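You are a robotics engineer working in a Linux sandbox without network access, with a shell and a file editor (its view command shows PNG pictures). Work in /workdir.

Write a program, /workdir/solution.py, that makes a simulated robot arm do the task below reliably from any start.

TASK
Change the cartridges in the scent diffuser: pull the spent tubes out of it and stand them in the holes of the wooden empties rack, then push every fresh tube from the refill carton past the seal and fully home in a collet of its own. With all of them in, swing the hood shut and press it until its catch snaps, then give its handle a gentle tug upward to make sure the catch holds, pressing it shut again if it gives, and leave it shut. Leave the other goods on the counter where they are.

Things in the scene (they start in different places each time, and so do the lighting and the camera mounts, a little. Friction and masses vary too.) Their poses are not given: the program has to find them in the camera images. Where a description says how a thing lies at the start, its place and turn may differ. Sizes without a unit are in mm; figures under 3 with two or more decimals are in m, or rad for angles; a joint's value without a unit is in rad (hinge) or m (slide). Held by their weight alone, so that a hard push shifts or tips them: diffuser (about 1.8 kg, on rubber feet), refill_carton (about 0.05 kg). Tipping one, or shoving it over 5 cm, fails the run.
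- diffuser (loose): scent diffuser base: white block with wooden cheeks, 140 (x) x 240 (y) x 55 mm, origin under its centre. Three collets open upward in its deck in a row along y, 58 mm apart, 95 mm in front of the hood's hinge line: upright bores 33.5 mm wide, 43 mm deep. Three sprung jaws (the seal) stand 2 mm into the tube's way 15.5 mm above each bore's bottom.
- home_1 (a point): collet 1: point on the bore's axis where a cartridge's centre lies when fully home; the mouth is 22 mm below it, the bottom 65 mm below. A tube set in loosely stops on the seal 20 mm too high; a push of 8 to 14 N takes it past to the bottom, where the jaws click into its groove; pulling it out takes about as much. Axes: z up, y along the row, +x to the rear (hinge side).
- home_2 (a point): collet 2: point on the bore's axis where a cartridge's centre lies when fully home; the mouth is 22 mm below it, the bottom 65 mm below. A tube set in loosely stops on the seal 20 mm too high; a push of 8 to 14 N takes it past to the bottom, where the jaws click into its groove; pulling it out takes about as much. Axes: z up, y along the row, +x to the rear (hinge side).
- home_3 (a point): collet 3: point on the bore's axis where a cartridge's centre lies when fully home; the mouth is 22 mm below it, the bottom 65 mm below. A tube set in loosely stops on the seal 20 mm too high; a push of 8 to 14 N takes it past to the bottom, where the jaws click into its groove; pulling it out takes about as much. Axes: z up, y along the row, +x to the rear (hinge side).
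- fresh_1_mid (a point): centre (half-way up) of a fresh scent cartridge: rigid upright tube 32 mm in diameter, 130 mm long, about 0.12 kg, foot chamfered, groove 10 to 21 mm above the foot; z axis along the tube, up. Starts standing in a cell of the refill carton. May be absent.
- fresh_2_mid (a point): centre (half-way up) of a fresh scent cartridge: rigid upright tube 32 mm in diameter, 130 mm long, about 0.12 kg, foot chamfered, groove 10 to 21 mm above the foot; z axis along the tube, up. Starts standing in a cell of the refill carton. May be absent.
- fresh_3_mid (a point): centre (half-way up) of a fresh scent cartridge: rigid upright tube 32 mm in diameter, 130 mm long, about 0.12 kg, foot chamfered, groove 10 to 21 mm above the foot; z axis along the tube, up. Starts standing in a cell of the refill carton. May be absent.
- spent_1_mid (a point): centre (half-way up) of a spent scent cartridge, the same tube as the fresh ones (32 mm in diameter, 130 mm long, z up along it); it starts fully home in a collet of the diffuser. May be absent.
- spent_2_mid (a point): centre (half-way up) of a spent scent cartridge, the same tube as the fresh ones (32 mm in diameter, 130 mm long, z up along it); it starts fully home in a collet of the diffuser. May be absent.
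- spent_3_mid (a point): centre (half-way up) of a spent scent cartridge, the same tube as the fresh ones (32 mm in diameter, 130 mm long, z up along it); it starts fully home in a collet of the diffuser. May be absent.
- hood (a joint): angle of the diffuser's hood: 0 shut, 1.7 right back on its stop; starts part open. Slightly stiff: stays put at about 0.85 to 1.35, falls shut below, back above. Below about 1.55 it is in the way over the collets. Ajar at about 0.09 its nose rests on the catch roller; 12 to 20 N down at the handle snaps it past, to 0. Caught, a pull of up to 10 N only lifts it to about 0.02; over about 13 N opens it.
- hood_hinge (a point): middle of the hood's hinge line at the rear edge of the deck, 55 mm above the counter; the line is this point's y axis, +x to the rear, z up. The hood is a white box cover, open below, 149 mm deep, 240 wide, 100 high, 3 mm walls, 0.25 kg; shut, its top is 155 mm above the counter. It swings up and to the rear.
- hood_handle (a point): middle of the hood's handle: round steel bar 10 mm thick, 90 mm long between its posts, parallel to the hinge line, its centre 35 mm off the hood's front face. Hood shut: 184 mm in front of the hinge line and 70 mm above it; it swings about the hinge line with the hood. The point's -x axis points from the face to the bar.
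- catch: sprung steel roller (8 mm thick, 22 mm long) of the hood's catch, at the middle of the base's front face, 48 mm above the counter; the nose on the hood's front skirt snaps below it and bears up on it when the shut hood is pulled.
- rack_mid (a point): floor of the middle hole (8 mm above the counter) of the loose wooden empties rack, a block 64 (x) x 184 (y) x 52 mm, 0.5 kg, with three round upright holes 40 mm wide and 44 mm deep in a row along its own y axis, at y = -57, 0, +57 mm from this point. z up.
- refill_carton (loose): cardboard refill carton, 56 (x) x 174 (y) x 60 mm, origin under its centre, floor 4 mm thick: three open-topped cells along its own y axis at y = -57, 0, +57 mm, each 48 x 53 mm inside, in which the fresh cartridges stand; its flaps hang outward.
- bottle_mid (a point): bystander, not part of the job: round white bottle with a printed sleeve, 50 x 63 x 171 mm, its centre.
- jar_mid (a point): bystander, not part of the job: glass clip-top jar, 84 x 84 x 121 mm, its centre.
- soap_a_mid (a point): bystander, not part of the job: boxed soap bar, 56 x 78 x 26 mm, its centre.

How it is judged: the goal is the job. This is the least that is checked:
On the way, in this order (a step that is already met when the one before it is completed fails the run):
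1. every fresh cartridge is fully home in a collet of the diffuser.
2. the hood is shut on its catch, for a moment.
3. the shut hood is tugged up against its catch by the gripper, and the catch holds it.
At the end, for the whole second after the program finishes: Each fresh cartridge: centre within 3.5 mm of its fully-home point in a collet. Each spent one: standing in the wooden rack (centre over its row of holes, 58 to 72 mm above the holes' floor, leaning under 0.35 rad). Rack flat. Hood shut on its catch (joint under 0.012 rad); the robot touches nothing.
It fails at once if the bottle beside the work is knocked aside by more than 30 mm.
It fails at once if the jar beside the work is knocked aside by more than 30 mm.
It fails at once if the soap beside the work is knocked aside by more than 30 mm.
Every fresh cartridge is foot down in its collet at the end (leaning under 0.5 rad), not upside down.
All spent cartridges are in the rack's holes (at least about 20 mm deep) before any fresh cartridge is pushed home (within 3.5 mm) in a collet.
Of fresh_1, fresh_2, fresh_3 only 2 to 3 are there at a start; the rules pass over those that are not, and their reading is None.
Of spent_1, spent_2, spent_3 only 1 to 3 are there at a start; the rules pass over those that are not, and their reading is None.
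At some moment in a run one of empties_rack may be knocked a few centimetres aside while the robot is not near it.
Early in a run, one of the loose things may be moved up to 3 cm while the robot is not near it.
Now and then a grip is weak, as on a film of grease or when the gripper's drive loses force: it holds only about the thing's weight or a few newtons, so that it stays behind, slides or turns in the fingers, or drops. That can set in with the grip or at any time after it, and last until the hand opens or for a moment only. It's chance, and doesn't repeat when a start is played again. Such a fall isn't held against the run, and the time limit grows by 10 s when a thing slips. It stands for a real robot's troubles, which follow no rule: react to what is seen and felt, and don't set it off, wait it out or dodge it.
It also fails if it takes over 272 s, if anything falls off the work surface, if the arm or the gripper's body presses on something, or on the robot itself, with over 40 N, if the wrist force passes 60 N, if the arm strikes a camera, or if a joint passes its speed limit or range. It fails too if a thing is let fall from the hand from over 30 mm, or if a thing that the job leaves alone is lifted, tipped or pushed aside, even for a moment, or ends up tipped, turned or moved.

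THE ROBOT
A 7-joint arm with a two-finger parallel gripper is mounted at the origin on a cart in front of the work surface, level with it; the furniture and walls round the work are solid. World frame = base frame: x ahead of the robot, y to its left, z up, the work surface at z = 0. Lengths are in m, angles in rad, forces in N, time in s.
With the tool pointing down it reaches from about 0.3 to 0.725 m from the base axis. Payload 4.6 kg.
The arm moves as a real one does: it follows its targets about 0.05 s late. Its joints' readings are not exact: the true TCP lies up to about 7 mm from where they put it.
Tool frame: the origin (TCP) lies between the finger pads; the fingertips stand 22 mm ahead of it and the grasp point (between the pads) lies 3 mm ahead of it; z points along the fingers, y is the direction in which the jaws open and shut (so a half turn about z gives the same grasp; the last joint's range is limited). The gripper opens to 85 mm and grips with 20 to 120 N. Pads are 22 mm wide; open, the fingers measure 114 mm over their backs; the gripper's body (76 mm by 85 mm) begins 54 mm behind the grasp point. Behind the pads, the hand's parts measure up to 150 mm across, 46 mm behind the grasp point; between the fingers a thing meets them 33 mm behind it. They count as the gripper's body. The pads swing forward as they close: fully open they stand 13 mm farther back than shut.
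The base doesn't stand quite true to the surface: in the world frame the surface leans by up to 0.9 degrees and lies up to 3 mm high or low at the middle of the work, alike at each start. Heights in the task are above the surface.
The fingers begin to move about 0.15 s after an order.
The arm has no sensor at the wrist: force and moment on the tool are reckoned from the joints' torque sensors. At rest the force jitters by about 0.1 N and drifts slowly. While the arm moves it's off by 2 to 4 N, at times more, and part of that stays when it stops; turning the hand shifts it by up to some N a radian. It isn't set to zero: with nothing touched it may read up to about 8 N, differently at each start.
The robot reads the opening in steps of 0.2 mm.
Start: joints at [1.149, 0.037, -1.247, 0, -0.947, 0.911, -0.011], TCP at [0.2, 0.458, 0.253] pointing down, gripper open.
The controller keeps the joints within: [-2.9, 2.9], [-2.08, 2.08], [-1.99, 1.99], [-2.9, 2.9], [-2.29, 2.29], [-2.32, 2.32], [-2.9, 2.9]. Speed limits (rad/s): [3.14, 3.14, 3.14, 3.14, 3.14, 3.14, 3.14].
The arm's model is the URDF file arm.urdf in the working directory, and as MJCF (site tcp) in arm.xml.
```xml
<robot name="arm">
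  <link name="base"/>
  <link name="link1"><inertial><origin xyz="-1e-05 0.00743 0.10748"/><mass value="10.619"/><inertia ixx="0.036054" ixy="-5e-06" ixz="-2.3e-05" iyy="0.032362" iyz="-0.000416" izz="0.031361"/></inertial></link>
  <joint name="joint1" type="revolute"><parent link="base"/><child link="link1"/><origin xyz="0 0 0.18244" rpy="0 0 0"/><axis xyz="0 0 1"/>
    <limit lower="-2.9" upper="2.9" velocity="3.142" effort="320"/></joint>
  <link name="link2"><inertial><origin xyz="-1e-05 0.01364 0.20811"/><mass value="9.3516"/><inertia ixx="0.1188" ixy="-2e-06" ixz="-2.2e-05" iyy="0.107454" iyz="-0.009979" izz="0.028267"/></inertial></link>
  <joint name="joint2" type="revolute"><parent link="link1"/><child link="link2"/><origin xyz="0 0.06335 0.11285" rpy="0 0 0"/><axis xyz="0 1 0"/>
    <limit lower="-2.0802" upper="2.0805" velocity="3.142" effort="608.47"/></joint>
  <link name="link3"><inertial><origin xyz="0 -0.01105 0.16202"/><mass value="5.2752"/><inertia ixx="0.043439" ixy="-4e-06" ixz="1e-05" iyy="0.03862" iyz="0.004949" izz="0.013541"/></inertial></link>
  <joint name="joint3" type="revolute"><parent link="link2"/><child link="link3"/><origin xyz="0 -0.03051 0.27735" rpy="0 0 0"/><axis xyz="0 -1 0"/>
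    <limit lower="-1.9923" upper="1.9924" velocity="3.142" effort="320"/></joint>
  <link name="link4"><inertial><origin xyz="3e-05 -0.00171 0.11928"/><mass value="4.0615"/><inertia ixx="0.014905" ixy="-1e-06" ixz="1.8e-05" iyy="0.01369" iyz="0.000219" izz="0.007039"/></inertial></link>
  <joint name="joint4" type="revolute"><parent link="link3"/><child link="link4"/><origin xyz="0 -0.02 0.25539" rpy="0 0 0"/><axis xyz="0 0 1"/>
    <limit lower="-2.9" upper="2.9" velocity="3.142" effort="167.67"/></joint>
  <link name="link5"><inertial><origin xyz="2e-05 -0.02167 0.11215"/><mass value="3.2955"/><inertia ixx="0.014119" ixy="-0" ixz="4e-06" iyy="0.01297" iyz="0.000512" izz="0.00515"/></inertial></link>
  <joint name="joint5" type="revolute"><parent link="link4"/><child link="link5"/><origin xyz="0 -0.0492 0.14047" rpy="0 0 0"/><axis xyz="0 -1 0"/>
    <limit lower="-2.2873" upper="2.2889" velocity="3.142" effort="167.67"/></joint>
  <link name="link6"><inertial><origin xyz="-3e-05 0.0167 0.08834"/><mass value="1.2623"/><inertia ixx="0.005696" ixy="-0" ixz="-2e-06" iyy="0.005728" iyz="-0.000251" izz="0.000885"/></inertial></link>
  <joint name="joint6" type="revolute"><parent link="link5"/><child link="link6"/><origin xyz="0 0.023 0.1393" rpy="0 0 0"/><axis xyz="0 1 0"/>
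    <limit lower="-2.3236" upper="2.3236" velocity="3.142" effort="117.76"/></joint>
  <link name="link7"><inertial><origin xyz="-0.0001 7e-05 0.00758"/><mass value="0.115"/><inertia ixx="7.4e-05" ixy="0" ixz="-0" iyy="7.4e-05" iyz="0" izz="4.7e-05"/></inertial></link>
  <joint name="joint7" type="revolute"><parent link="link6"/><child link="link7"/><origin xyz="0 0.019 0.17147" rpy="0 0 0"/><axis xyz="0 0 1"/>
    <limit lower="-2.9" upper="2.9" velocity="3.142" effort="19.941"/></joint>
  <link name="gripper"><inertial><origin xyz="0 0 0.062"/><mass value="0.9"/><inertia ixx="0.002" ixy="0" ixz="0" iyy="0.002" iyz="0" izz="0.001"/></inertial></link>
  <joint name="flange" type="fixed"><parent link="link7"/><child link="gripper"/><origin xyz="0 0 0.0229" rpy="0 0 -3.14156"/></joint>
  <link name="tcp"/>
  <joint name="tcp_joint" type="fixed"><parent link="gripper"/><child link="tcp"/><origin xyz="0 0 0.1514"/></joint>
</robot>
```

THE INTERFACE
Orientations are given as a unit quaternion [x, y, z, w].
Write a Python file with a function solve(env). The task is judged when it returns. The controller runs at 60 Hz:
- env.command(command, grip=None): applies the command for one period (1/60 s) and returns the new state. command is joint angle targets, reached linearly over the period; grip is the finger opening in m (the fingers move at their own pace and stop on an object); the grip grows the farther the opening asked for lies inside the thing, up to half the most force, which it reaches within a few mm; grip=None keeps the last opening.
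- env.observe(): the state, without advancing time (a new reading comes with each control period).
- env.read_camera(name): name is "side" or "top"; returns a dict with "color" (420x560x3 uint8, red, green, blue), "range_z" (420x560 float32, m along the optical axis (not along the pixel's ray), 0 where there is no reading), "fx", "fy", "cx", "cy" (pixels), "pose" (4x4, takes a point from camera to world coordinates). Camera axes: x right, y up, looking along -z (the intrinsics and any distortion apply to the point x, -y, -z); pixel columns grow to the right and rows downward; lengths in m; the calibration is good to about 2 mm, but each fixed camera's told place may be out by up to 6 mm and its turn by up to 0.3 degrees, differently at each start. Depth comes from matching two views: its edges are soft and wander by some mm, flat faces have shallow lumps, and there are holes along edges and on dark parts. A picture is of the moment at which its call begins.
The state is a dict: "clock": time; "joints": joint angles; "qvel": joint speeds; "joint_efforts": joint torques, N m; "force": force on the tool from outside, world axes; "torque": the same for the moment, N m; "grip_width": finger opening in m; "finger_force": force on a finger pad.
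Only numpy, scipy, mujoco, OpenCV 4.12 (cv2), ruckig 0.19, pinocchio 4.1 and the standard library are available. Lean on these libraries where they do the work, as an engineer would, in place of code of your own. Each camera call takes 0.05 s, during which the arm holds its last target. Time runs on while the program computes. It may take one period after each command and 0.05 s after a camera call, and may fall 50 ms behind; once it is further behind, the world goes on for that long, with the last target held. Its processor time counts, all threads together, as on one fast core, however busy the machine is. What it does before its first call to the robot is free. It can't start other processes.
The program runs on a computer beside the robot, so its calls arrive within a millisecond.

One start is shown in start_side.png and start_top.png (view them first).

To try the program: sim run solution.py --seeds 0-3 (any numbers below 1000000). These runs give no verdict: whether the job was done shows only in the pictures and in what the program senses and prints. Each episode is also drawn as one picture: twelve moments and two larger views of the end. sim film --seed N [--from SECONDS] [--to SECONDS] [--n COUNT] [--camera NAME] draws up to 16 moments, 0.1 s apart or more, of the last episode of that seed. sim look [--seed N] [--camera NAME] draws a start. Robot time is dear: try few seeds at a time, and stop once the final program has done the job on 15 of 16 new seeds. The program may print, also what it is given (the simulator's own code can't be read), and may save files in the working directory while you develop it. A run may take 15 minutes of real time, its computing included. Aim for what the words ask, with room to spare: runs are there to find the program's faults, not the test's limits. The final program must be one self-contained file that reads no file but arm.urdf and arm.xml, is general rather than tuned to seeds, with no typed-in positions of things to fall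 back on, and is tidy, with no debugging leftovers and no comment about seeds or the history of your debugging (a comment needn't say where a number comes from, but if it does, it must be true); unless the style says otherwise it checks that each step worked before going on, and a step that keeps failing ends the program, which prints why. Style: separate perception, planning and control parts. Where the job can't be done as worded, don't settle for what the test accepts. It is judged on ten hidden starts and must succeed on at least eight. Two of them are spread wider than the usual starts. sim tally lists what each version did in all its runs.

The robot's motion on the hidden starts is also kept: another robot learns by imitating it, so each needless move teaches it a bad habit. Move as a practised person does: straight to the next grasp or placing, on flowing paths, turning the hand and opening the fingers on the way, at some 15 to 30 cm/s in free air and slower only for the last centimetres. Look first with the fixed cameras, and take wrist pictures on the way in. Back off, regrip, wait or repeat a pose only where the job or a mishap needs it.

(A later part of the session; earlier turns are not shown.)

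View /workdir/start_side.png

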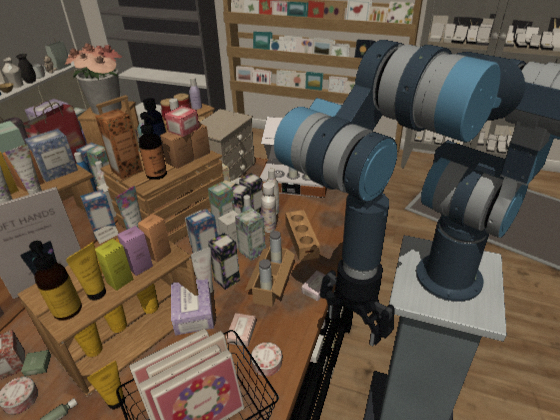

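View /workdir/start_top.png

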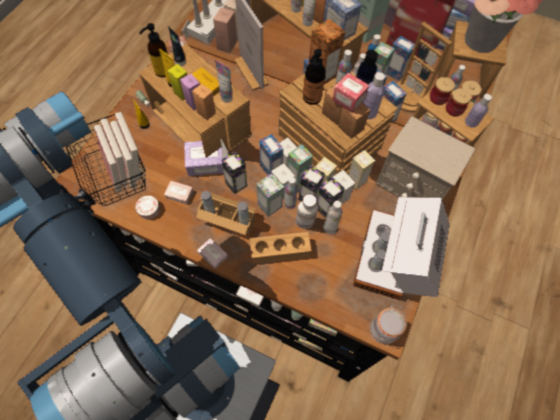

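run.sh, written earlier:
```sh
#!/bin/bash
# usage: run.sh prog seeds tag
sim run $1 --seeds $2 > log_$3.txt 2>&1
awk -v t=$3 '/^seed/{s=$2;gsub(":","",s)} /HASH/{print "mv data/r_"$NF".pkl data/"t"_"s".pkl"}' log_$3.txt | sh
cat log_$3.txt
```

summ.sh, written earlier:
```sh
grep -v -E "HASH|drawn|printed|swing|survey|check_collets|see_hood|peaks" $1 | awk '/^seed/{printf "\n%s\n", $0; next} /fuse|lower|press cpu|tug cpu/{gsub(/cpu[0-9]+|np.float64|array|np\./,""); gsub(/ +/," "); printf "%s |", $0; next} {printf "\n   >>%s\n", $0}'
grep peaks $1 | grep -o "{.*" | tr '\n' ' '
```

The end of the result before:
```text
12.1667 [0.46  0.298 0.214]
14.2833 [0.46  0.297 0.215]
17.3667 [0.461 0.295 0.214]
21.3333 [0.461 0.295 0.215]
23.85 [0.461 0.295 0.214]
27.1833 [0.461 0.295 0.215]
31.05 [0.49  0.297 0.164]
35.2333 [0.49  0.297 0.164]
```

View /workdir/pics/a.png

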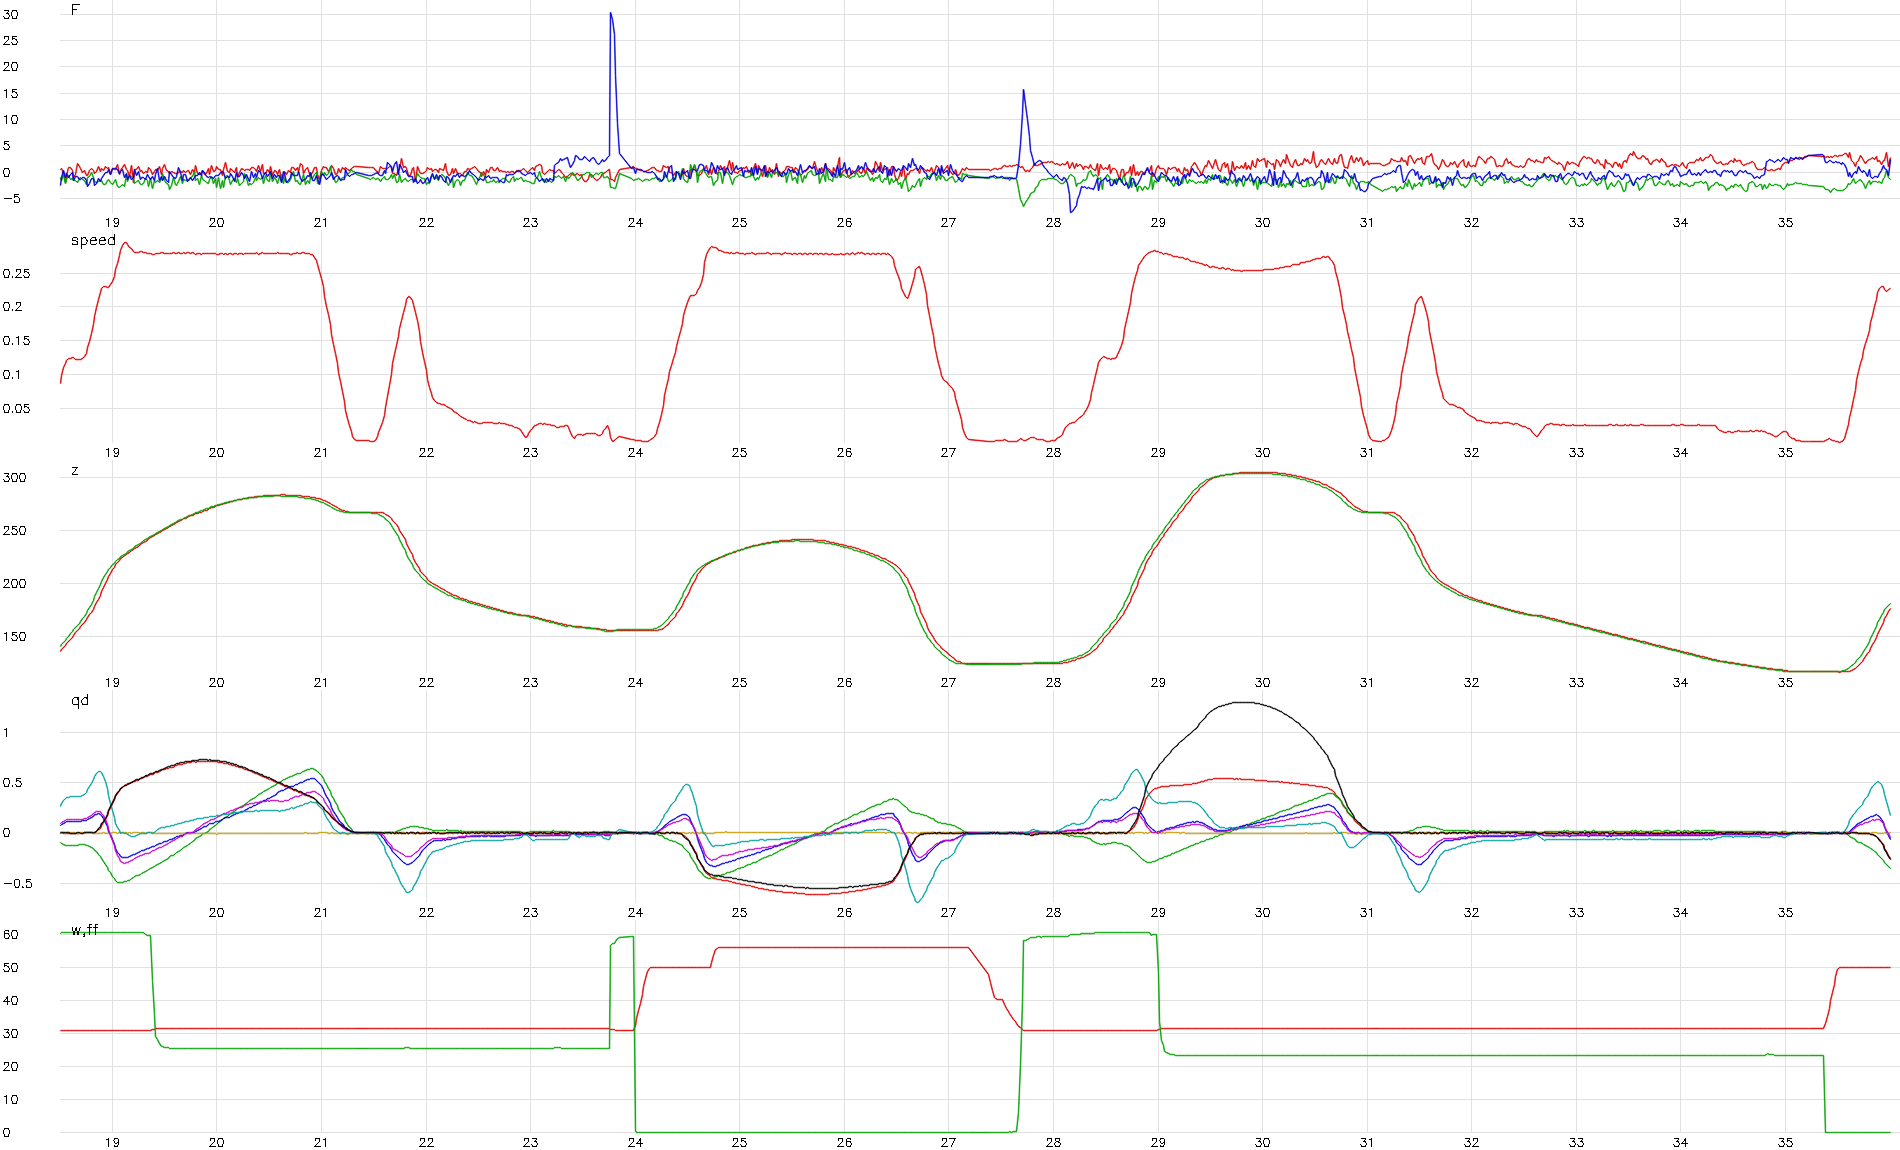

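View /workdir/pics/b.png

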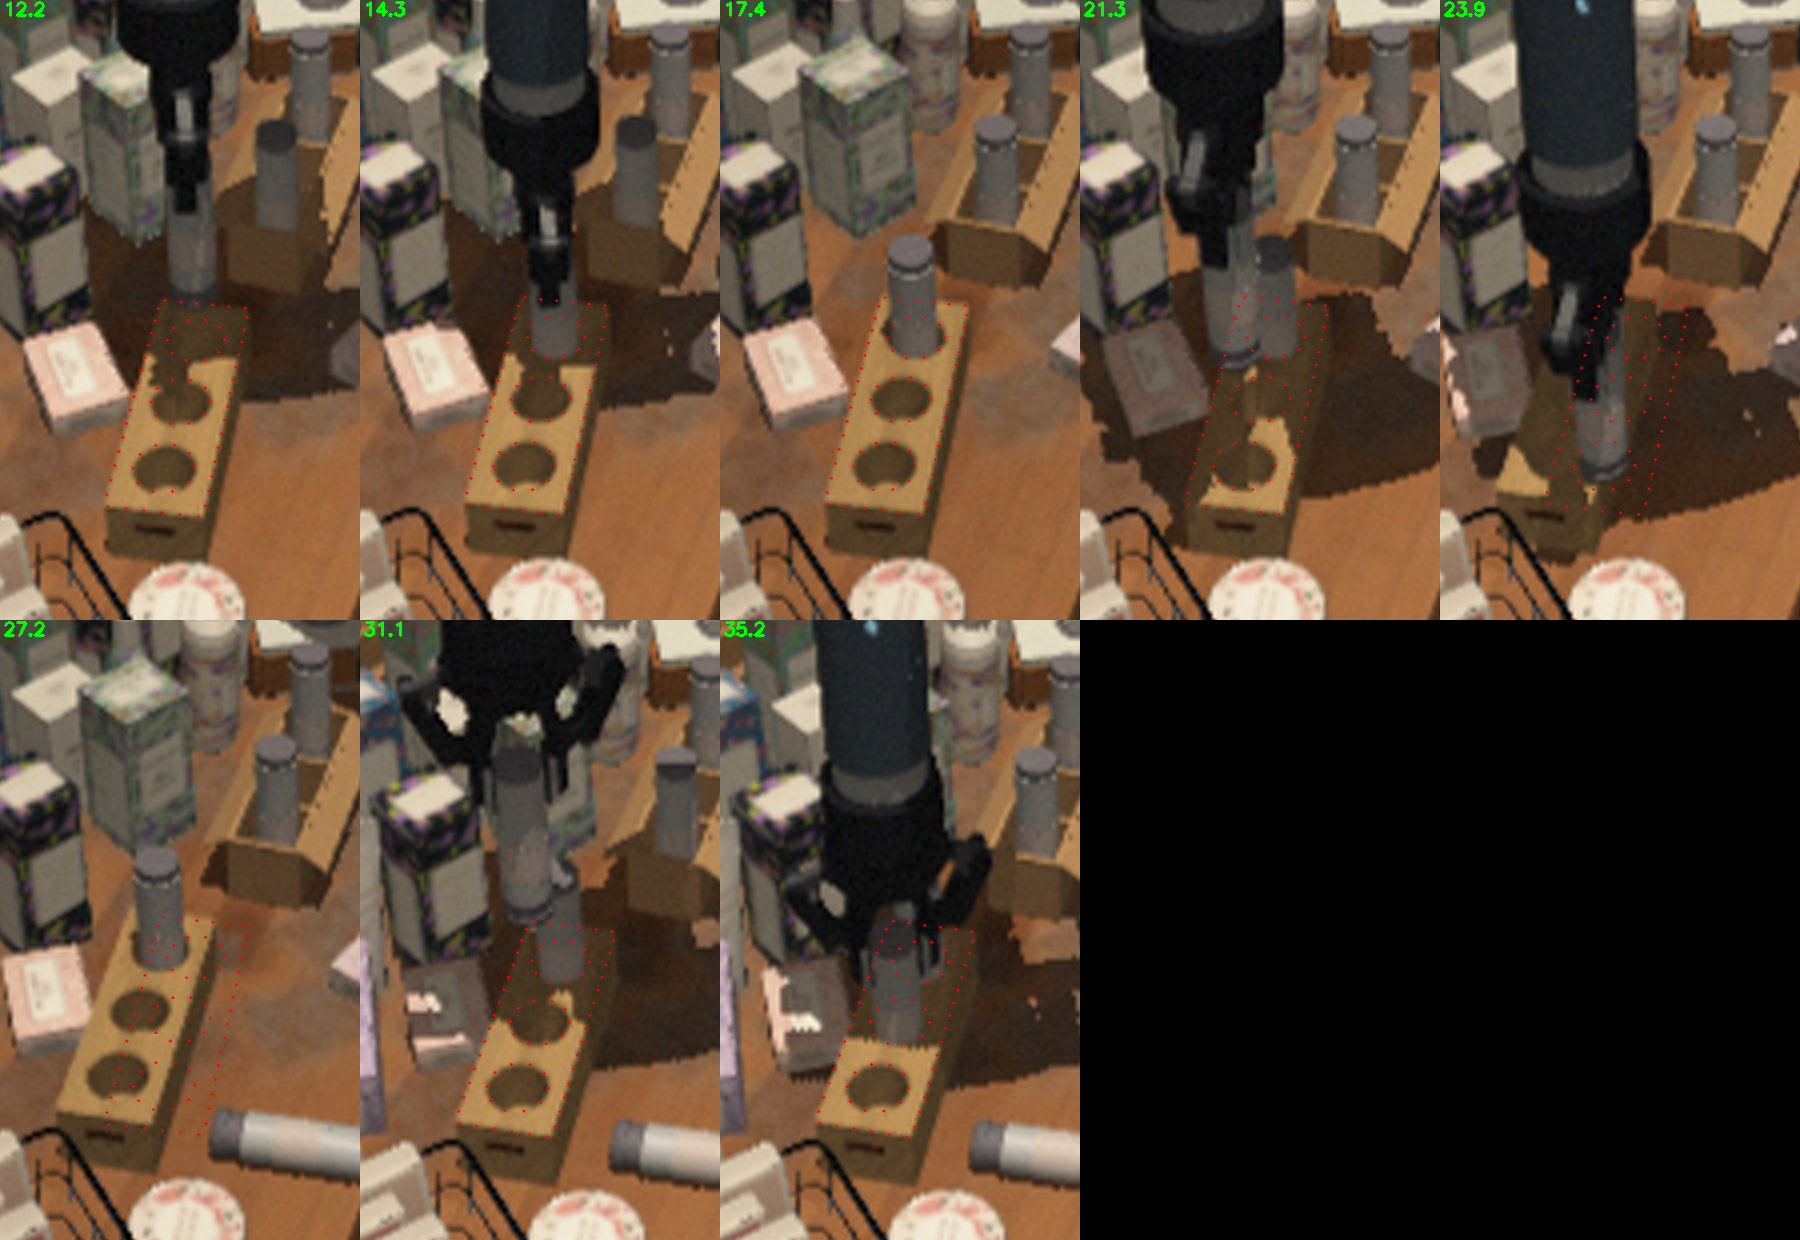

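```bash
cd /workdir; cat > v.py <<'E'
from off import *
import glob,collections
def gaps(ps,foot):
    o=[]
    for p in ps:
        toward=S.unit((p.eye-foot)*[1,1,0]);g=p.above(foot+.016*toward+np.linspace(.085,.12,6)[:,None]*S.UP);o.append(g[g<.025])
    return o
R=collections.defaultdict(list)
for f in sorted(glob.glob('data/[bce]_*.pkl')):
    if f.endswith('c_18.pkl'):continue
    LK=list(looks(L(f[5:-4])))
    for i,(P,ps,t) in enumerate(LK[:-1]):
        if i<2 or len(ps)<2 or P.belief['diffuser'][3]<1.3 and i>2: continue
        p=P.belief.hand(ps[0].joints)[0];N=LK[i+1][0]
        for kind,fn,occ in(('rack',N.hole,P.racked),('collet',P.collet,P.loaded if i>2 else N.loaded)):
            for h in range(3):
                if np.linalg.norm((fn(h)-p)[:2])<.02: continue
                G=gaps(ps,fn(h))
                for q,g in zip(ps,G):
                    if len(g)>=3: R[kind,q.name,h in occ].append((round(float(np.median(g))*1e3),f[5:-4],round(t,1),h))
for k,v in sorted(R.items()):
    v.sort();print(k,len(v),np.percentile([x[0] for x in v],[1,10,50,90,99]),v[:4] if k[2] else v[-5:])
E
python v.py
cat > v.py <<'E'
from off import *
from multiprocessing import Pool
import collections
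src=open('solution.py').read().replace('''        for _, gap, grip in sorted(grips, key=lambda g: g[0]):''','''        self.why=[max(g[1] for g in grips),0,0]
        for _, gap, grip in sorted(grips, key=lambda g: g[0]):''').replace('''            offset = (foot - grip[:3])''','''            self.why[1]+=1
            offset = (foot - grip[:3])''').replace('''                z = max(overhead''','''                self.why[2]+=1
                z = max(overhead''');exec(src,vars(S))
def one(s):
    e=start(s);P=S.Perception(e,S.Belief(S.Arm()));P.survey();b=P.belief;b.reset('diffuser',1.7,3);pl=S.Planner(P)
    q=e.pics[0][1]['joints'];st=S.hand_pose(*b.hand(q),0);rng=np.random.default_rng(s);H=cv2.dilate(pl.heights(),S.Plan.disc(.016));spots=P.free_spots(P.first);out=[]
    while len(out)<8:
        c=np.array([rng.uniform(.36,.6),rng.uniform(-.25,.3),.016]);a=rng.uniform(0,6.28);d=np.array([np.cos(a),np.sin(a),0])*.065
        if H[S.Plan.cells(np.linspace(c-d,c+d,12))].max()>.02: continue
        t=time.process_time();r=pl.standing_up(q,st,c-d,c+d,spots);out.append((r is not None,time.process_time()-t,*c[:2],a,pl.why[0]*1e3,*pl.why[1:]))
    return out
with Pool(4) as p: R=np.array(sum(p.map(one,range(8)),[]))
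print(R[:,0].mean(),R[:,1].max(),np.median(R[:,1]));print(R[R[:,0]==0].round(2))
E
cp v.py cover.py; OMP_NUM_THREADS=1 python v.py
```

```text
('collet', 'side', False) 231 [-102.6  -70.   -61.   -33.     1. ] [(-1, 'c_13', 6.3, 2), (1, 'b_5', 6.3, 1), (1, 'b_7', 6.9, 2), (9, 'e_19', 52.2, 2), (15, 'e_19', 45.2, 1)]
('collet', 'side', True) 117 [-15.84 -11.    -7.     2.     5.  ] [(-19, 'e_12', 23.5, 0), (-16, 'e_19', 18.8, 0), (-15, 'c_14', 15.3, 0), (-15, 'c_15', 27.6, 0)]
('collet', 'top', False) 218 [-101.66  -93.    -79.    -64.     -2.51] [(-11, 'c_21', 6.2, 2), (-5, 'b_8', 6.4, 1), (-2, 'c_14', 6.9, 1), (14, 'c_11', 6.7, 0), (14, 'c_17', 6.7, 1)]
('collet', 'top', True) 112 [-26.89 -20.   -10.     0.     9.67] [(-29, 'b_4', 6.5, 1), (-27, 'b_4', 13.1, 1), (-26, 'b_3', 24.2, 0), (-25, 'b_3', 18.0, 0)]
('rack', 'side', False) 246 [-120.1  -111.    -88.    -59.    -34.45] [(-45, 'e_21', 30.1, 1), (-35, 'b_4', 20.3, 1), (-34, 'e_21', 32.7, 1), (-29, 'c_16', 23.0, 1), (24, 'e_18', 23.9, 1)]
('rack', 'side', True) 180 [-94.63 -55.1   -5.     2.     8.21] [(-106, 'e_21', 39.4, 0), (-97, 'b_7', 56.9, 0), (-94, 'b_7', 42.1, 0), (-93, 'b_7', 25.2, 0)]
('rack', 'top', False) 148 [-105.53  -82.3   -69.    -57.      7.53] [(-43, 'b_3', 13.2, 0), (-29, 'c_15', 23.5, 1), (7, 'b_4', 13.1, 1), (8, 'b_5', 27.4, 1), (14, 'b_5', 35.0, 1)]
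('rack', 'top', True) 110 [-73.64 -47.5   -9.     3.    12.82] [(-80, 'e_21', 37.0, 2), (-74, 'b_5', 27.4, 2), (-70, 'b_5', 35.0, 2), (-67, 'b_7', 25.2, 0)]
0.515625 8.258005764 0.5603438249999995
[[  0.     0.56   0.46  -0.14   0.57 -15.25   0.     0.  ]
 [  0.     0.64   0.37  -0.04   2.7   -1.28   0.     0.  ]
 [  0.     4.6    0.43  -0.1    5.42  11.1    2.    82.  ]
 [  0.     0.57   0.49  -0.2    6.17 -14.08   0.     0.  ]
 [  0.     0.56   0.5   -0.2    2.46  -2.38   0.     0.  ]
 [  0.     0.55   0.44   0.18   1.9  -13.35   0.     0.  ]
 [  0.     0.57   0.41  -0.11   4.71  -7.1    0.     0.  ]
 [  0.     0.57   0.42   0.17   1.33 -11.23   0.     0.  ]
 [  0.     3.34   0.36  -0.11   2.65  68.29   2.    25.  ]
 [  0.     0.54   0.56  -0.19   6.08 -15.48   0.     0.  ]
 [  0.     0.56   0.4    0.16   4.72 -11.63   0.     0.  ]
 [  0.     0.57   0.48  -0.06   1.64  -6.18   0.     0.  ]
 [  0.     0.59   0.38   0.23   5.5   -8.34   0.     0.  ]
 [  0.     0.58   0.52   0.07   4.38 -13.72   0.     0.  ]
 [  0.     0.56   0.38   0.27   1.52 -14.56   0.     0.  ]
 [  0.     0.56   0.53   0.15   5.97  -9.47   0.     0.  ]
 [  0.     0.52   0.39   0.19   1.84 -13.87   0.     0.  ]
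 [  0.     0.46   0.4   -0.11   6.25 -15.04   0.     0.  ]
 [  0.     0.53   0.5    0.15   3.39 -10.25   0.     0.  ]
 [  0.     0.55   0.4    0.12   0.56 -12.59   0.     0.  ]
 [  0.     0.53   0.43   0.23   0.4   -4.71   0.     0.  ]
 [  0.     0.56   0.42  -0.07   5.02 -14.47   0.     0.  ]
 [  0.     0.56   0.46   0.27   3.49 -12.44   0.     0.  ]
 [  0.     0.58   0.41  -0.04   5.01  -8.99   0.     0.  ]
 [  0.     4.26   0.37   0.04   3.    25.22   2.    57.  ]
 [  0.     0.55   0.52  -0.07   4.27 -14.39   0.     0.  ]
 [  0.     0.56   0.49  -0.14   3.6  -15.26   0.     0.  ]
 [  0.     0.56   0.38   0.22   5.68  -2.93   0.     0.  ]
 [  0.     0.57   0.46  -0.16   0.72 -15.19   0.     0.  ]
 [  0.     4.6    0.37   0.03   2.93  29.27   4.    44.  ]
 [  0.     0.74   0.4   -0.01   1.5   -2.84   0.     0.  ]]
```

```bash
cd /workdir && wc -l solution.py && sed -n 1,620p solution.py
```

```bash
cd /workdir && sed -n 620,1180p solution.py
```

```bash
cd /workdir && sed -n 1180,1800p solution.py
```

```bash
cd /workdir && cat rec.py dev.py run.sh summ.sh ed.py off.py; ls data | head -80; sim tally
```

```text
1739 solution.py
"""Change the cartridges of a scent diffuser with a 7-joint arm and two fixed cameras.

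Perception  finds the things in the depth images, fits their outlines to the colour images, and keeps
            them in one Kalman filter together with the errors of the camera mounts and of the arm.
Planning    chooses hand turns that clear the clutter and lays rounded paths over a height map.
Control     streams those paths to the arm and does the force-guided moves.
Job         puts the steps in order, checks each one and repeats it after a mishap.

Poses are in the counter's frame: the world frame, trued to the counter's top.
"""
from collections import deque
from functools import cached_property

import cv2
import mujoco
import numpy as np
from scipy.ndimage import gaussian_filter1d

cv2.setNumThreads(1)

DT = 1 / 60
UP = np.array([0.0, 0.0, 1.0])

TUBE_RADIUS, TUBE_LENGTH = 0.016, 0.130
HANG = 0.117                    # from the TCP down to the foot of a tube in the hand

DECK_Z, COLLET_FLOOR = 0.055, 0.012
COLLETS = [(-0.025, y) for y in (-0.058, 0.0, 0.058)]
HINGE = np.array([0.070, 0.0, 0.055])
HANDLE = np.array([-0.184, 0.0, 0.070])          # from the hinge, with the hood shut
HOOD_DEPTH, HOOD_HEIGHT, HOOD_SKIRT, HOOD_OPEN = 0.149, 0.100, 0.024, 1.7

RACK_Z, RACK_FLOOR = 0.052, 0.008
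CARTON_Z, CARTON_FLOOR = 0.060, 0.004
ROW = [(0.0, y) for y in (-0.057, 0.0, 0.057)]   # holes of the rack, cells of the carton


class Failure(Exception):
    """The job cannot go on."""


class Mishap(Exception):
    """A step went wrong in a way that another try may mend."""


# ---------------------------------------------------------------------------------------- geometry

def rotation(vector):
    return cv2.Rodrigues(np.asarray(vector, float))[0]


def rot_z(angle):
    c, s = np.cos(angle), np.sin(angle)
    return np.array([[c, -s, 0.0], [s, c, 0.0], [0.0, 0.0, 1.0]])


def unit(v):
    return v / np.linalg.norm(v, axis=-1, keepdims=True)


def to_counter(pose, points):
    """Points of a thing that stands at pose = (x, y, yaw, ...)."""
    return np.asarray(points, float) @ rot_z(pose[2]).T + [pose[0], pose[1], 0.0]


def on_hood(pose, points):
    """Points of the hood, given from its hinge; pose = (x, y, yaw, hood angle)."""
    return to_counter(pose, np.asarray(points, float) @ rotation([0, pose[3], 0]).T + HINGE)


def box_corners(xs, ys, zs):
    return np.array([(x, y, z) for x in xs for y in ys for z in zs])


HOOD_CORNERS = np.vstack([box_corners((-HOOD_DEPTH, 0), (-0.12, 0.12), (0, HOOD_HEIGHT)),
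                          box_corners((-HOOD_DEPTH,), (-0.12, 0.12), (-HOOD_SKIRT,))])
HANDLE_CORNERS = HANDLE + box_corners((-0.005, 0.035), (-0.05, 0.05), (-0.005, 0.005))
TOOL_DOWN = np.array([[0.0, 1.0, 0.0], [1.0, 0.0, 0.0], [0.0, 0.0, -1.0]])


def tool_axes(pose):
    """A hand pose is (x, y, z, heading of the jaws' axis, lean about x, lean about y)."""
    return rotation([pose[4], pose[5], 0.0]) @ rot_z(pose[3]) @ TOOL_DOWN


def hand_pose(position, axes, heading):
    """The inverse of tool_axes, with the heading nearest to a given one."""
    side = np.cross(-UP, axes[:, 2])
    lean = side * np.arccos(np.clip(-axes[2, 2], -1, 1)) / max(np.linalg.norm(side), 1e-9)
    jaws = rotation(-lean) @ axes[:, 1]
    turn = np.arctan2(jaws[1], jaws[0]) - heading
    return np.r_[position, heading + (turn + np.pi) % (2 * np.pi) - np.pi, lean[:2]]


def shifted(pose, offset):
    return pose + np.r_[offset, 0.0, 0.0, 0.0]


class Arm:
    """Kinematics, in the robot's base frame."""

    def __init__(self):
        self.model = mujoco.MjModel.from_xml_path("arm.xml")
        self.data = mujoco.MjData(self.model)

    def forward(self, q):
        self.data.qpos[:] = q
        mujoco.mj_kinematics(self.model, self.data)
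        return self.data.site_xpos[0].copy(), self.data.site_xmat[0].reshape(3, 3).copy()

    def skeleton(self, q):
        tcp, _ = self.forward(q)
        return np.vstack([self.data.xpos, tcp])

    def inverse(self, q, position, axes):
        """Joints near q for a tool pose. The spare freedom shares the arm's bend between joints 3 and 5,
        and hands it on to joint 5 as joint 3 nears its limit."""
        jacobian = np.zeros((6, 7))
        for _ in range(2):
            p, r = self.forward(q)
            mujoco.mj_comPos(self.model, self.data)
            mujoco.mj_jacSite(self.model, self.data, jacobian[:3], jacobian[3:], 0)
            error = np.r_[position - p, cv2.Rodrigues(axes @ r.T)[0].ravel()]
            folded = max(-q[2] - 1.3, 0)
            imbalance = q[4] - 0.75 * q[2] + 2 * folded ** 2
            slope = np.array([0, 0, -0.75 - 4 * folded, 0, 1, 0, 0])
            rows = np.vstack([jacobian, 0.1 * slope])
            wanted = np.r_[error, -0.1 * imbalance * min(0.1, 10 * np.linalg.norm(error))]
            q = q + np.linalg.solve(rows.T @ rows + 1e-5 * np.eye(7), rows.T @ wanted)
        return np.clip(q, *(self.model.jnt_range + [0.03, -0.03]).T)


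# -------------------------------------------------------------------------------------- perception
# An outline is an array (n, 2, 3): n points on visible edges, each with a second one 1 mm along it.

def line(a, b, step=0.006):
    a, b = np.asarray(a, float), np.asarray(b, float)
    count = max(2, round(np.linalg.norm(b - a) / step))
    points = a + (b - a) * ((np.arange(count) + 0.5) / count)[:, None]
    return np.stack([points, points + 0.001 * unit(b - a)], 1)


def lines(*corners):
    return np.vstack([line(a, b) for a, b in zip(corners, corners[1:])])


def arc(centre, radius, count=20, span=np.pi, u=(1, 0, 0), v=(0, 1, 0)):
    angles = span * (2 * (np.arange(count) + 0.5) / count - 1)
    angles = np.stack([angles, angles + 0.001 / radius], 1)[..., None]
    return np.asarray(centre) + radius * (np.cos(angles) * u + np.sin(angles) * v)


def rectangle(half_x, half_y, z):
    return lines(*[(sx * half_x, sy * half_y, z) for sx, sy in ((-1, -1), (1, -1), (1, 1), (-1, 1), (-1, -1))])


def cylinder_outline(origin, axis, eye, sides=(), rims=()):
    """Sides (radius, from, to) and near rims (radius, at) of cylinders on one axis, seen from eye."""
    across = unit(np.cross(axis, eye - origin))
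    near = np.cross(across, axis)
    parts = [line(origin + a * axis + s * r * across, origin + b * axis + s * r * across, 0.004)
             for r, a, b in sides for s in (-1, 1)]
    parts += [arc(origin + at * axis, r, round(500 * r), 1.1, near, across) for r, at in rims]
    return np.vstack(parts)


def standing_tube_outline(foot, eye, cap=True):
    sides = cylinder_outline(foot, UP, eye, sides=[(TUBE_RADIUS, 0.075, 0.123)])
    return np.vstack([arc(foot + TUBE_LENGTH * UP, TUBE_RADIUS, 24), sides]) if cap else sides


RACK_OUTLINE = np.vstack([rectangle(0.032, 0.092, RACK_Z)] + [arc((*xy, RACK_Z), 0.020) for xy in ROW])
RACK_TOP = np.vstack([box_corners((-0.025, 0.025), np.linspace(-0.085, 0.085, 18), (RACK_Z,)),
                      box_corners((-0.012, 0, 0.012), (-0.085, -0.0285, 0.0285, 0.085), (RACK_Z,))])
RACK_SURROUND = rectangle(0.05, 0.11, RACK_Z)[::2, 0]
CARTON_OUTLINE = rectangle(0.025, 0.084, CARTON_Z)
DECK_OUTLINE = np.vstack([lines((0.0, -0.12, DECK_Z), (-0.07, -0.12, DECK_Z), (-0.07, 0.12, DECK_Z), (0.0, 0.12, DECK_Z))]
                         + [arc((*xy, DECK_Z), 0.0235) for xy in COLLETS])
HOOD_OUTLINE = np.vstack(
    [lines(*[(-HOOD_DEPTH, y, z) for y, z in ((-0.12, -HOOD_SKIRT), (0.12, -HOOD_SKIRT), (0.12, HOOD_HEIGHT),
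                                             (-0.12, HOOD_HEIGHT), (-0.12, -HOOD_SKIRT))])])
HOOD_FACE = box_corners((-HOOD_DEPTH,), np.linspace(-0.1, 0.1, 13), np.linspace(-0.005, 0.085, 6))


def diffuser_outline(pose):
    return np.vstack([to_counter(pose, DECK_OUTLINE), on_hood(pose, HOOD_OUTLINE)])


class Belief:
    """Kalman filter over everything that is not known exactly."""

    SPREAD = {
        "base": [0.009, 0.009, 0.002],           # lean and height of the counter
        "top": [0.0035] * 3 + [0.003] * 3,       # errors of the camera mounts
        "side": [0.0035] * 3 + [0.003] * 3,
        "joints": [0.003] * 7,
        "held": [0.02, 0.02],                    # foot of the held tube: across the pads, along the fingers
        "diffuser": [0.02, 0.02, 0.2, 0.2],
        "rack": [0.02, 0.02, 0.2],
        "carton": [0.02, 0.02, 0.2],
        "stray": [0.02, 0.02],                   # a dropped tube
        **{f"fresh{cell}": [0.02, 0.02] for cell in range(3)},
    }
    PIVOT = np.array([0.5, 0.0, 0.0])

    def __init__(self, arm):
        self.arm = arm
        ends = np.cumsum([len(s) for s in self.SPREAD.values()])
        self.index = {key: np.arange(end - len(s), end) for (key, s), end in zip(self.SPREAD.items(), ends)}
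        self.spread = np.concatenate(list(self.SPREAD.values()))
        self.x = np.zeros(ends[-1])
        self.cov = np.diag(self.spread ** 2)

    def __getitem__(self, key):
        return self.x[self.index[key]]

    def reset(self, key, value, part=slice(None)):
        """Forget what was known of a thing and start again from value."""
        i = self.index[key][part]
        self.x[i] = value
        self.cov[i, :] = self.cov[:, i] = 0.0
        self.cov[i, i] = self.spread[i] ** 2

    def from_world(self, position, axes):
        lean_x, lean_y, height = self["base"]
        r = rotation([lean_x, lean_y, 0.0])
        return r @ (position - self.PIVOT) + self.PIVOT + height * UP, r @ axes

    def to_world(self, position, axes):
        origin, r = self.from_world(np.zeros(3), np.eye(3))
        return r.T @ (position - origin), r.T @ axes

    def camera(self, name, told):
        error = self[name]
        return self.from_world(told[:3, 3] + error[:3], rotation(error[3:]) @ told[:3, :3])

    def hand(self, q):
        return self.from_world(*self.arm.forward(q + self["joints"]))

    def joints_for(self, q, pose):
        offsets = self["joints"]
        return self.arm.inverse(q + offsets, *self.to_world(pose[:3], tool_axes(pose))) - offsets

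    def foot_in_hand(self):
        across, hang = self["held"]
        return np.array([across, 0.0, hang])

    def foot(self, q):
        position, axes = self.hand(q)
        return position + axes @ self.foot_in_hand()

    def jacobian(self, function, keys):
        value = function()
        result = np.zeros((len(value), len(self.x)))
        for i in np.concatenate([self.index[key] for key in keys]):
            self.x[i] += 1e-5
            result[:, i] = (function() - value) / 1e-5
            self.x[i] -= 1e-5
        return value, result

    def fuse(self, misfit, keys, noise):
        """Learn that misfit() is zero, give or take noise (a covariance), unless that is past belief."""
        value, jacobian = self.jacobian(misfit, keys)
        total = jacobian @ self.cov @ jacobian.T + noise
        if value @ np.linalg.solve(total, value) > 25:
            return False
        gain = np.linalg.solve(total, jacobian @ self.cov).T
        self.x -= gain @ value
        self.cov -= gain @ total @ gain.T
        return True


class Picture:
    """One camera frame, looked at through the belief's present idea of the camera's pose."""

    def __init__(self, name, frame, joints, belief):
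        self.name, self.joints, self.belief = name, joints, belief
        self.colour, self.depth = frame["color"].astype(np.float32), frame["range_z"]
        self.told = frame["pose"]
        self.focal = np.array([frame["fx"], -frame["fy"]])
        self.centre = np.array([frame["cx"], frame["cy"]])

    @property
    def eye(self):
        return self.belief.camera(self.name, self.told)[0]

    def project(self, points):
        eye, axes = self.belief.camera(self.name, self.told)
        local = (points - eye) @ axes
        return self.centre - self.focal * local[..., :2] / local[..., 2:]

    def project_outline(self, outline):
        pixels = self.project(outline)
        along = unit(pixels[:, 1] - pixels[:, 0])
        return pixels[:, 0], along[:, ::-1] * [-1, 1]

    def _rays(self, direction):
        """Component of every pixel's ray along a direction in the camera's frame."""
        rows, columns = self.depth.shape
        u = (np.arange(columns) - self.centre[0]) / self.focal[0] * direction[0]
        v = (np.arange(rows) - self.centre[1]) / self.focal[1] * direction[1] - direction[2]
        return u.astype(np.float32) + v.astype(np.float32)[:, None]

    def cloud(self, depth=None):
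        eye, axes = self.belief.camera(self.name, self.told)
        depth = self.depth if depth is None else depth
        return np.stack([eye[i] + depth * self._rays(axes[i]) for i in range(3)], -1)

    def cloud_at(self, z):
        eye, axes = self.belief.camera(self.name, self.told)
        return self.cloud((z - eye[2]) / np.minimum(self._rays(axes[2]), -1e-3))

    @cached_property
    def height(self):
        """Height of what each pixel shows; thin holes are filled, wide ones count as close to the camera."""
        eye, axes = self.belief.camera(self.name, self.told)
        seen = (self.depth > 0).astype(np.float32)
        filled = cv2.blur(self.depth, (5, 5)) / np.maximum(cv2.blur(seen, (5, 5)), 0.01)
        return np.float32(eye[2]) + np.where(self.depth > 0, self.depth, filled) * self._rays(axes[2])

    @staticmethod
    def sample(image, pixels, interpolation=cv2.INTER_LINEAR):
        grid = pixels.astype(np.float32).reshape(-1, pixels.shape[-2], 2)
        values = cv2.remap(image, grid, None, interpolation, borderMode=cv2.BORDER_REPLICATE)
        return values.reshape(pixels.shape[:-1] + image.shape[2:])

    def covered(self, corners, margin=3):
        """The pixels taken up by a convex thing, and a margin round them."""
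        hull = cv2.convexHull(np.rint(self.project(corners)).astype(np.int32))
        mask = cv2.fillConvexPoly(np.zeros(self.depth.shape, np.uint8), hull, 1)
        return cv2.dilate(mask, np.ones((2 * margin + 1,) * 2)) > 0

    def arm_mask(self):
        cloud, joints = self.cloud(), self.belief.arm.skeleton(self.joints)
        high = cloud[..., 2] > 0.2
        bones = np.linspace(joints[:-1], joints[1:], 4).reshape(-1, 3)
        mask = np.zeros(self.depth.shape, np.uint8)
        mask[high] = np.min([((cloud[high][:, :2] - bone[:2]) ** 2).sum(1) for bone in bones], 0) < 0.13 ** 2
        return cv2.dilate(mask, np.ones((13, 13))) > 0

    def above(self, points):
        """How far the surface seen toward each point lies above it."""
        return self.sample(self.height, self.project(points)) - points[..., 2]

    def edge_scores(self, pixels, normals, heights):
        """Mean edge response (0 to 1) of outlines placed at pixels (..., n, 2); hidden points count 0.3."""
        size = np.array(self.depth.shape[::-1])
        flat = pixels.reshape(-1, 2)
        low = np.clip([flat[:, 0].min() - 2, flat[:, 1].min() - 2], 0, size - 4).astype(int)
        high = np.clip([flat[:, 0].max() + 3, flat[:, 1].max() + 3], low + 4, size).astype(int)
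        window = np.s_[low[1]:high[1], low[0]:high[0]]
        gx, gy = (cv2.Sobel(self.colour[window], cv2.CV_32F, *d, scale=1 / 8) for d in ((1, 0), (0, 1)))
        tensor = [cv2.transform(a * b, np.ones((1, 3))) for a, b in ((gx, gx), (gx, gy), (gy, gy))]
        values = self.sample(cv2.merge(tensor + [self.height[window]]), pixels - low.astype(np.float32))
        xx, xy, yy, seen = np.moveaxis(values, -1, 0)
        nx, ny = np.moveaxis(normals.astype(np.float32), -1, 0)
        response = ((xx * (nx * nx) + xy * (2 * nx * ny) + yy * (ny * ny)) / (xx + yy + 36)) ** 2
        return np.where(seen > heights + 0.04, np.float32(0.3), response).mean(-1)

    def score(self, outlines):
        pixels, normals = zip(*map(self.project_outline, outlines))
        return self.edge_scores(np.array(pixels), np.array(normals), np.array(outlines)[:, :, 0, 2])

    def score_shifted(self, outline, shifts):
        """Scores of one outline moved by each of the shifts (m, 3)."""
        pixels, normals = self.project_outline(outline)
        slopes = (self.project(outline[:, 0] + 0.02 * np.eye(3)[:, None]) - pixels) / 0.02
        moved = shifts.astype(np.float32) @ slopes.reshape(3, -1).astype(np.float32)
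        moved = moved.reshape(len(shifts), -1, 2) + pixels.astype(np.float32)
        return self.edge_scores(moved, normals, outline[:, 0, 2].astype(np.float32))

    def nearest_edges(self, pixels, normals, reach):
        """Distance along each normal to the likeliest colour edge, and how sure an edge it is."""
        offsets = np.arange(-reach - 0.75, reach + 0.76, 0.25)
        profile = self.sample(self.colour, pixels[:, None] + offsets[:, None] * normals[:, None], cv2.INTER_CUBIC)
        slope = np.linalg.norm(profile[:, 4:] - profile[:, :-4], axis=-1)
        before, here, after, offsets = slope[:, :-2], slope[:, 1:-1], slope[:, 2:], offsets[3:-3]
        peaks = (here >= before) & (here > after)
        best = np.arange(len(pixels)), (peaks * np.sqrt(here) * np.exp(-0.5 * (offsets / reach) ** 2)).argmax(1)
        fraction = 0.5 * (before - after)[best] / np.minimum((before - 2 * here + after)[best], -1e-6)
        return offsets[best[1]] + 0.25 * np.clip(fraction, -1, 1), peaks[best] * np.clip((here[best] - 6) / 16, 0, 1)

    def align(self, outline, keys, shift=np.zeros(3), least=0.3):
        """Fit outline() to the colour edges, starting moved by shift, and update the belief with the fit.

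        The fit is dropped if under the share `least` of the outline finds an edge."""
        belief = self.belief
        points = outline()
        pixels, normals = self.project_outline(points)
        _, jacobian = belief.jacobian(lambda: (self.project(outline()[:, 0]) * normals).sum(1), [self.name, *keys])
        # Two extra unknowns take up the error that all edges of one outline share.
        jacobian = np.c_[jacobian, normals]
        count = len(belief.x)
        prior = np.eye(count + 2) / 0.2 ** 2
        prior[:count, :count] = np.linalg.inv(belief.cov)
        visible = self.above(points[:, 0] + shift) < 0.04
        moved = ((self.project(points[:, 0] + shift) - pixels) * normals).sum(1)
        for reach in (2.0, 1.5, 1.25):
            offsets, strength = self.nearest_edges(pixels + moved[:, None] * normals, normals, reach)
            found = moved + offsets
            for _ in range(4):
                weights = visible * strength / (1 + ((found - moved) / (0.3 * reach)) ** 2) / 0.7 ** 2
                information = prior + jacobian.T @ (weights[:, None] * jacobian)
                step = np.linalg.solve(information, jacobian.T @ (weights * found))
                moved = jacobian @ step
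        support = np.mean(visible * strength * (abs(found - moved) < 0.7))
        if support < least or step @ prior @ step > 30:
            return False
        belief.x += step[:count]
        belief.cov = np.linalg.inv(information)[:count, :count]
        return True


def shift_grid(reach, step, u=(1, 0, 0), v=(0, 1, 0)):
    ticks = np.arange(-round(reach / step), round(reach / step) + 1) * step
    return (ticks[:, None, None] * u + ticks[None, :, None] * v).reshape(-1, 3)


class Plan:
    """The working part of the counter as a grid, on which things are matched and heights are kept."""

    CELL = 0.005
    XS, YS = np.arange(0.05, 0.95, CELL), np.arange(-0.70, 0.70, CELL)
    XY = np.stack(np.meshgrid(XS, YS, indexing="ij"), -1)

    @classmethod
    def level(cls, z):
        return np.dstack([cls.XY, np.full(cls.XY.shape[:2], z)])

    @classmethod
    def cells(cls, points):
        index = np.rint((points[..., :2] - cls.XY[0, 0]) / cls.CELL).astype(int)
        return tuple(np.clip(index[..., i], 0, cls.XY.shape[i] - 1) for i in (0, 1))

    @classmethod
    def footprint(cls, corners):
        mask = np.zeros(cls.XY.shape[:2], np.uint8)
        hull = cv2.convexHull(np.stack(cls.cells(corners)[::-1], -1).astype(np.int32))
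        return cv2.fillConvexPoly(mask, hull, 1) > 0

    @classmethod
    def disc(cls, radius):
        size = 2 * round(radius / cls.CELL) + 1
        return cv2.getStructuringElement(cv2.MORPH_ELLIPSE, (size, size))

    @classmethod
    def match(cls, layers, radius, yaws):
        """Best (score, x, y, yaw) for each yaw, best first; layers are (evidence, template(x, y)) pairs."""
        ticks = np.arange(-round(radius / cls.CELL), round(radius / cls.CELL) + 1) * cls.CELL
        x, y = np.meshgrid(ticks, ticks, indexing="ij")
        results = []
        for yaw in yaws:
            local = np.cos(yaw) * x + np.sin(yaw) * y, np.cos(yaw) * y - np.sin(yaw) * x
            score = sum(cv2.filter2D(evidence.astype(np.float32), -1, template(*local).astype(np.float32),
                                     borderType=cv2.BORDER_CONSTANT) for evidence, template in layers)
            best = np.unravel_index(score.argmax(), score.shape)
            results.append((score[best], *cls.XY[best], yaw))
        return np.array(sorted(results, reverse=True))


def is_grey(colour):
    return colour.min(-1) > 0.72 * colour.max(-1)


def tube_corners(foot):
    return foot + box_corners((-0.014, 0.014), (-0.014, 0.014), (0.04, TUBE_LENGTH))


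def evenly(mask):
    return mask / mask.sum()


def from_row(x, y):
    return np.hypot(x, y - 0.057 * np.clip(np.round(y / 0.057), -1, 1))


def rack_template(x, y):
    outside = np.maximum(abs(x) - 0.032, abs(y) - 0.092)
    return (evenly((outside < -0.003) & (from_row(x, y) > 0.021)) - 0.5 * evenly(from_row(x, y) < 0.011)
            - 0.6 * evenly((outside > 0.006) & (outside < 0.018)))


def deck_template(x, y):
    outside = np.maximum(-0.07 - x, abs(y) - 0.12)
    return evenly((outside < -0.002) & (outside > -0.03) & (x < 0)) - evenly((outside > 0.006) & (outside < 0.024) & (x < 0))


def carton_template(x, y):
    outside = np.maximum(abs(x) - 0.028, abs(y) - 0.087)
    return evenly((outside < 0.008) & (abs(x) > 0.015)) - 0.7 * evenly((outside > 0.03) & (outside < 0.045))


def cells_template(x, y):
    return evenly(from_row(x, y) < 0.008)


class Perception:
    """What is where, from the cameras and from touch."""

    HAND_KEYS = ["base", "joints"]

    def __init__(self, env, belief):
        self.env, self.belief = env, belief
        self.fresh = set()          # cells of the carton that hold a tube
        self.loaded = set()         # collets that hold a tube
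        self.racked = set()         # holes of the rack that hold a tube
        self.clutter = None         # heights of all the other things
        self.side_eye = None
        self.first = None           # the first picture from above
        self.stray_floor = None     # height at which a dropped tube stands, if there is one

    def take(self, *names):
        pictures = []
        for name in names:
            joints = self.env.observe()["joints"]
            pictures.append(Picture(name, self.env.read_camera(name), joints, self.belief))
        return pictures

    def collet(self, i):
        return to_counter(self.belief["diffuser"], (*COLLETS[i], COLLET_FLOOR))

    def hole(self, i):
        return to_counter(self.belief["rack"], (*ROW[i], RACK_FLOOR))

    def fresh_foot(self, cell):
        return np.r_[self.belief[f"fresh{cell}"], CARTON_FLOOR]

    def stray_foot(self):
        return np.r_[self.belief["stray"], self.stray_floor]

    def standing_tubes(self):
        return ([self.collet(i) for i in self.loaded] + [self.hole(i) for i in self.racked]
                + [self.fresh_foot(cell) for cell in self.fresh] + ([] if self.stray_floor is None else [self.stray_foot()]))

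    # The first look.

    def survey(self):
        top, again, side = self.take("top", "top", "side")
        self._level(top, again)
        top.height = (top.height + again.height) / 2
        pixels = top.project(Plan.level(RACK_Z))
        height, colour = top.sample(top.height, pixels), top.sample(top.colour, pixels)
        tinted = ~is_grey(colour)
        level = np.exp(-((height - RACK_Z) / 0.016) ** 2)
        self._find_rack(top, level * tinted)
        self._find_diffuser(top, level * ~tinted)
        self._find_carton(top, tinted * np.clip((height - 0.015) / 0.02, 0, 1) * (height < 0.11))
        self.check_collets([top])
        self._map_clutter(top)
        self._register(side)
        self.see_hand([side])
        self.side_eye, self.first = side.eye, top

    def _level(self, *pictures):
        """Fit the counter's top and tie the top camera to it."""
        points = []
        for picture in pictures:
            cloud = picture.cloud()
            flat = (abs(cloud[..., 2]) < 0.028) & (abs(cloud[..., 0] - 0.55) < 0.3) & (abs(cloud[..., 1]) < 0.6)
            flat = cv2.morphologyEx(flat.astype(np.uint8), cv2.MORPH_CLOSE, np.ones((3, 3)))
            points.append(cloud[(cv2.erode(flat, np.ones((9, 9))) > 0) & (picture.depth > 0)])
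        points = np.vstack(points)[::3]
        design, weights = np.c_[points[:, :2], np.ones(len(points))], np.ones(len(points))
        for width in np.geomspace(0.03, 0.009, 8):
            plane = np.linalg.lstsq(design * weights[:, None], points[:, 2] * weights, rcond=None)[0]
            weights = np.clip(1 - ((points[:, 2] - design @ plane) / width) ** 2, 0, 1)
        marks = np.array([[0.4, -0.3, 1.0], [0.4, 0.3, 1.0], [0.7, 0.0, 1.0]])
        marks[:, 2] = marks @ plane
        told = pictures[0].told
        marks = (marks - told[:3, 3]) @ told[:3, :3]

        def heights():
            eye, axes = self.belief.camera("top", told)
            return marks @ axes[2] + eye[2]

        if not self.belief.fuse(heights, ["base", "top"], 0.001 ** 2 * np.eye(3) + 0.003 ** 2):
            raise Failure("the counter's top is not where it should be")

    @staticmethod
    def _search(pictures, outline, pose, reach, turn, step=0.003):
        """Best (score, pose) of outline(pose, picture) within reach and turn of pose."""
        shifts, best = shift_grid(reach, step), (-1.0, None)
        for change in np.arange(-round(turn / 0.04), round(turn / 0.04) + 1) * 0.04:
            trial = np.array(pose, float)
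            if change:
                trial[2] += change
            scores = np.mean([p.score_shifted(outline(trial, p), shifts) for p in pictures], 0)
            if scores.max() > best[0]:
                trial[:2] += shifts[scores.argmax(), :2]
                best = scores.max(), trial
        return best

    def _find_rack(self, top, evidence):
        guesses = Plan.match([(evidence, rack_template)], 0.12, np.arange(0, np.pi, np.pi / 24))
        _, pose = max((self._search([top], self._rack_outline, g[1:], 0.012, 0.08) for g in guesses[:3]),
                      key=lambda found: found[0])
        self.belief.reset("rack", pose)
        if not top.align(lambda: to_counter(self.belief["rack"], RACK_OUTLINE), ["rack"], least=0.45):
            raise Failure("the rack was not found")

    def _find_diffuser(self, top, evidence):
        angles = np.arange(0, HOOD_OPEN + 0.01, 0.05)
        options = []
        for score, *pose in Plan.match([(evidence, deck_template)], 0.165, np.arange(-np.pi, np.pi, np.pi / 20))[:6]:
            faces = self._hood_face_scores([top], pose, angles)
            options.append((score + faces.max(), pose))
        _, pose = self._search([top], lambda p, _: to_counter(p, DECK_OUTLINE), max(options)[1], 0.018, 0.12)
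        self.belief.reset("diffuser", [*pose, 0.0])
        self.see_hood([top])
        if not top.align(lambda: diffuser_outline(self.belief["diffuser"]), ["diffuser"], least=0.4):
            raise Failure("the diffuser was not found")

    @staticmethod
    def _caps(top, z):
        """For each place on the plan, how much it looks like the cap of a tube at height z."""
        pixels = top.project(Plan.level(z))
        height, grey = top.sample(top.height, pixels), is_grey(top.sample(top.colour, pixels))
        raised = height - cv2.morphologyEx(height, cv2.MORPH_OPEN, Plan.disc(0.03))
        caps = grey * np.clip(1.5 - abs(height - z + 0.004) / 0.02, 0, 1) * np.clip(raised / 0.04, 0, 1)
        return cv2.blur(caps.astype(np.float32), (3, 3))
```

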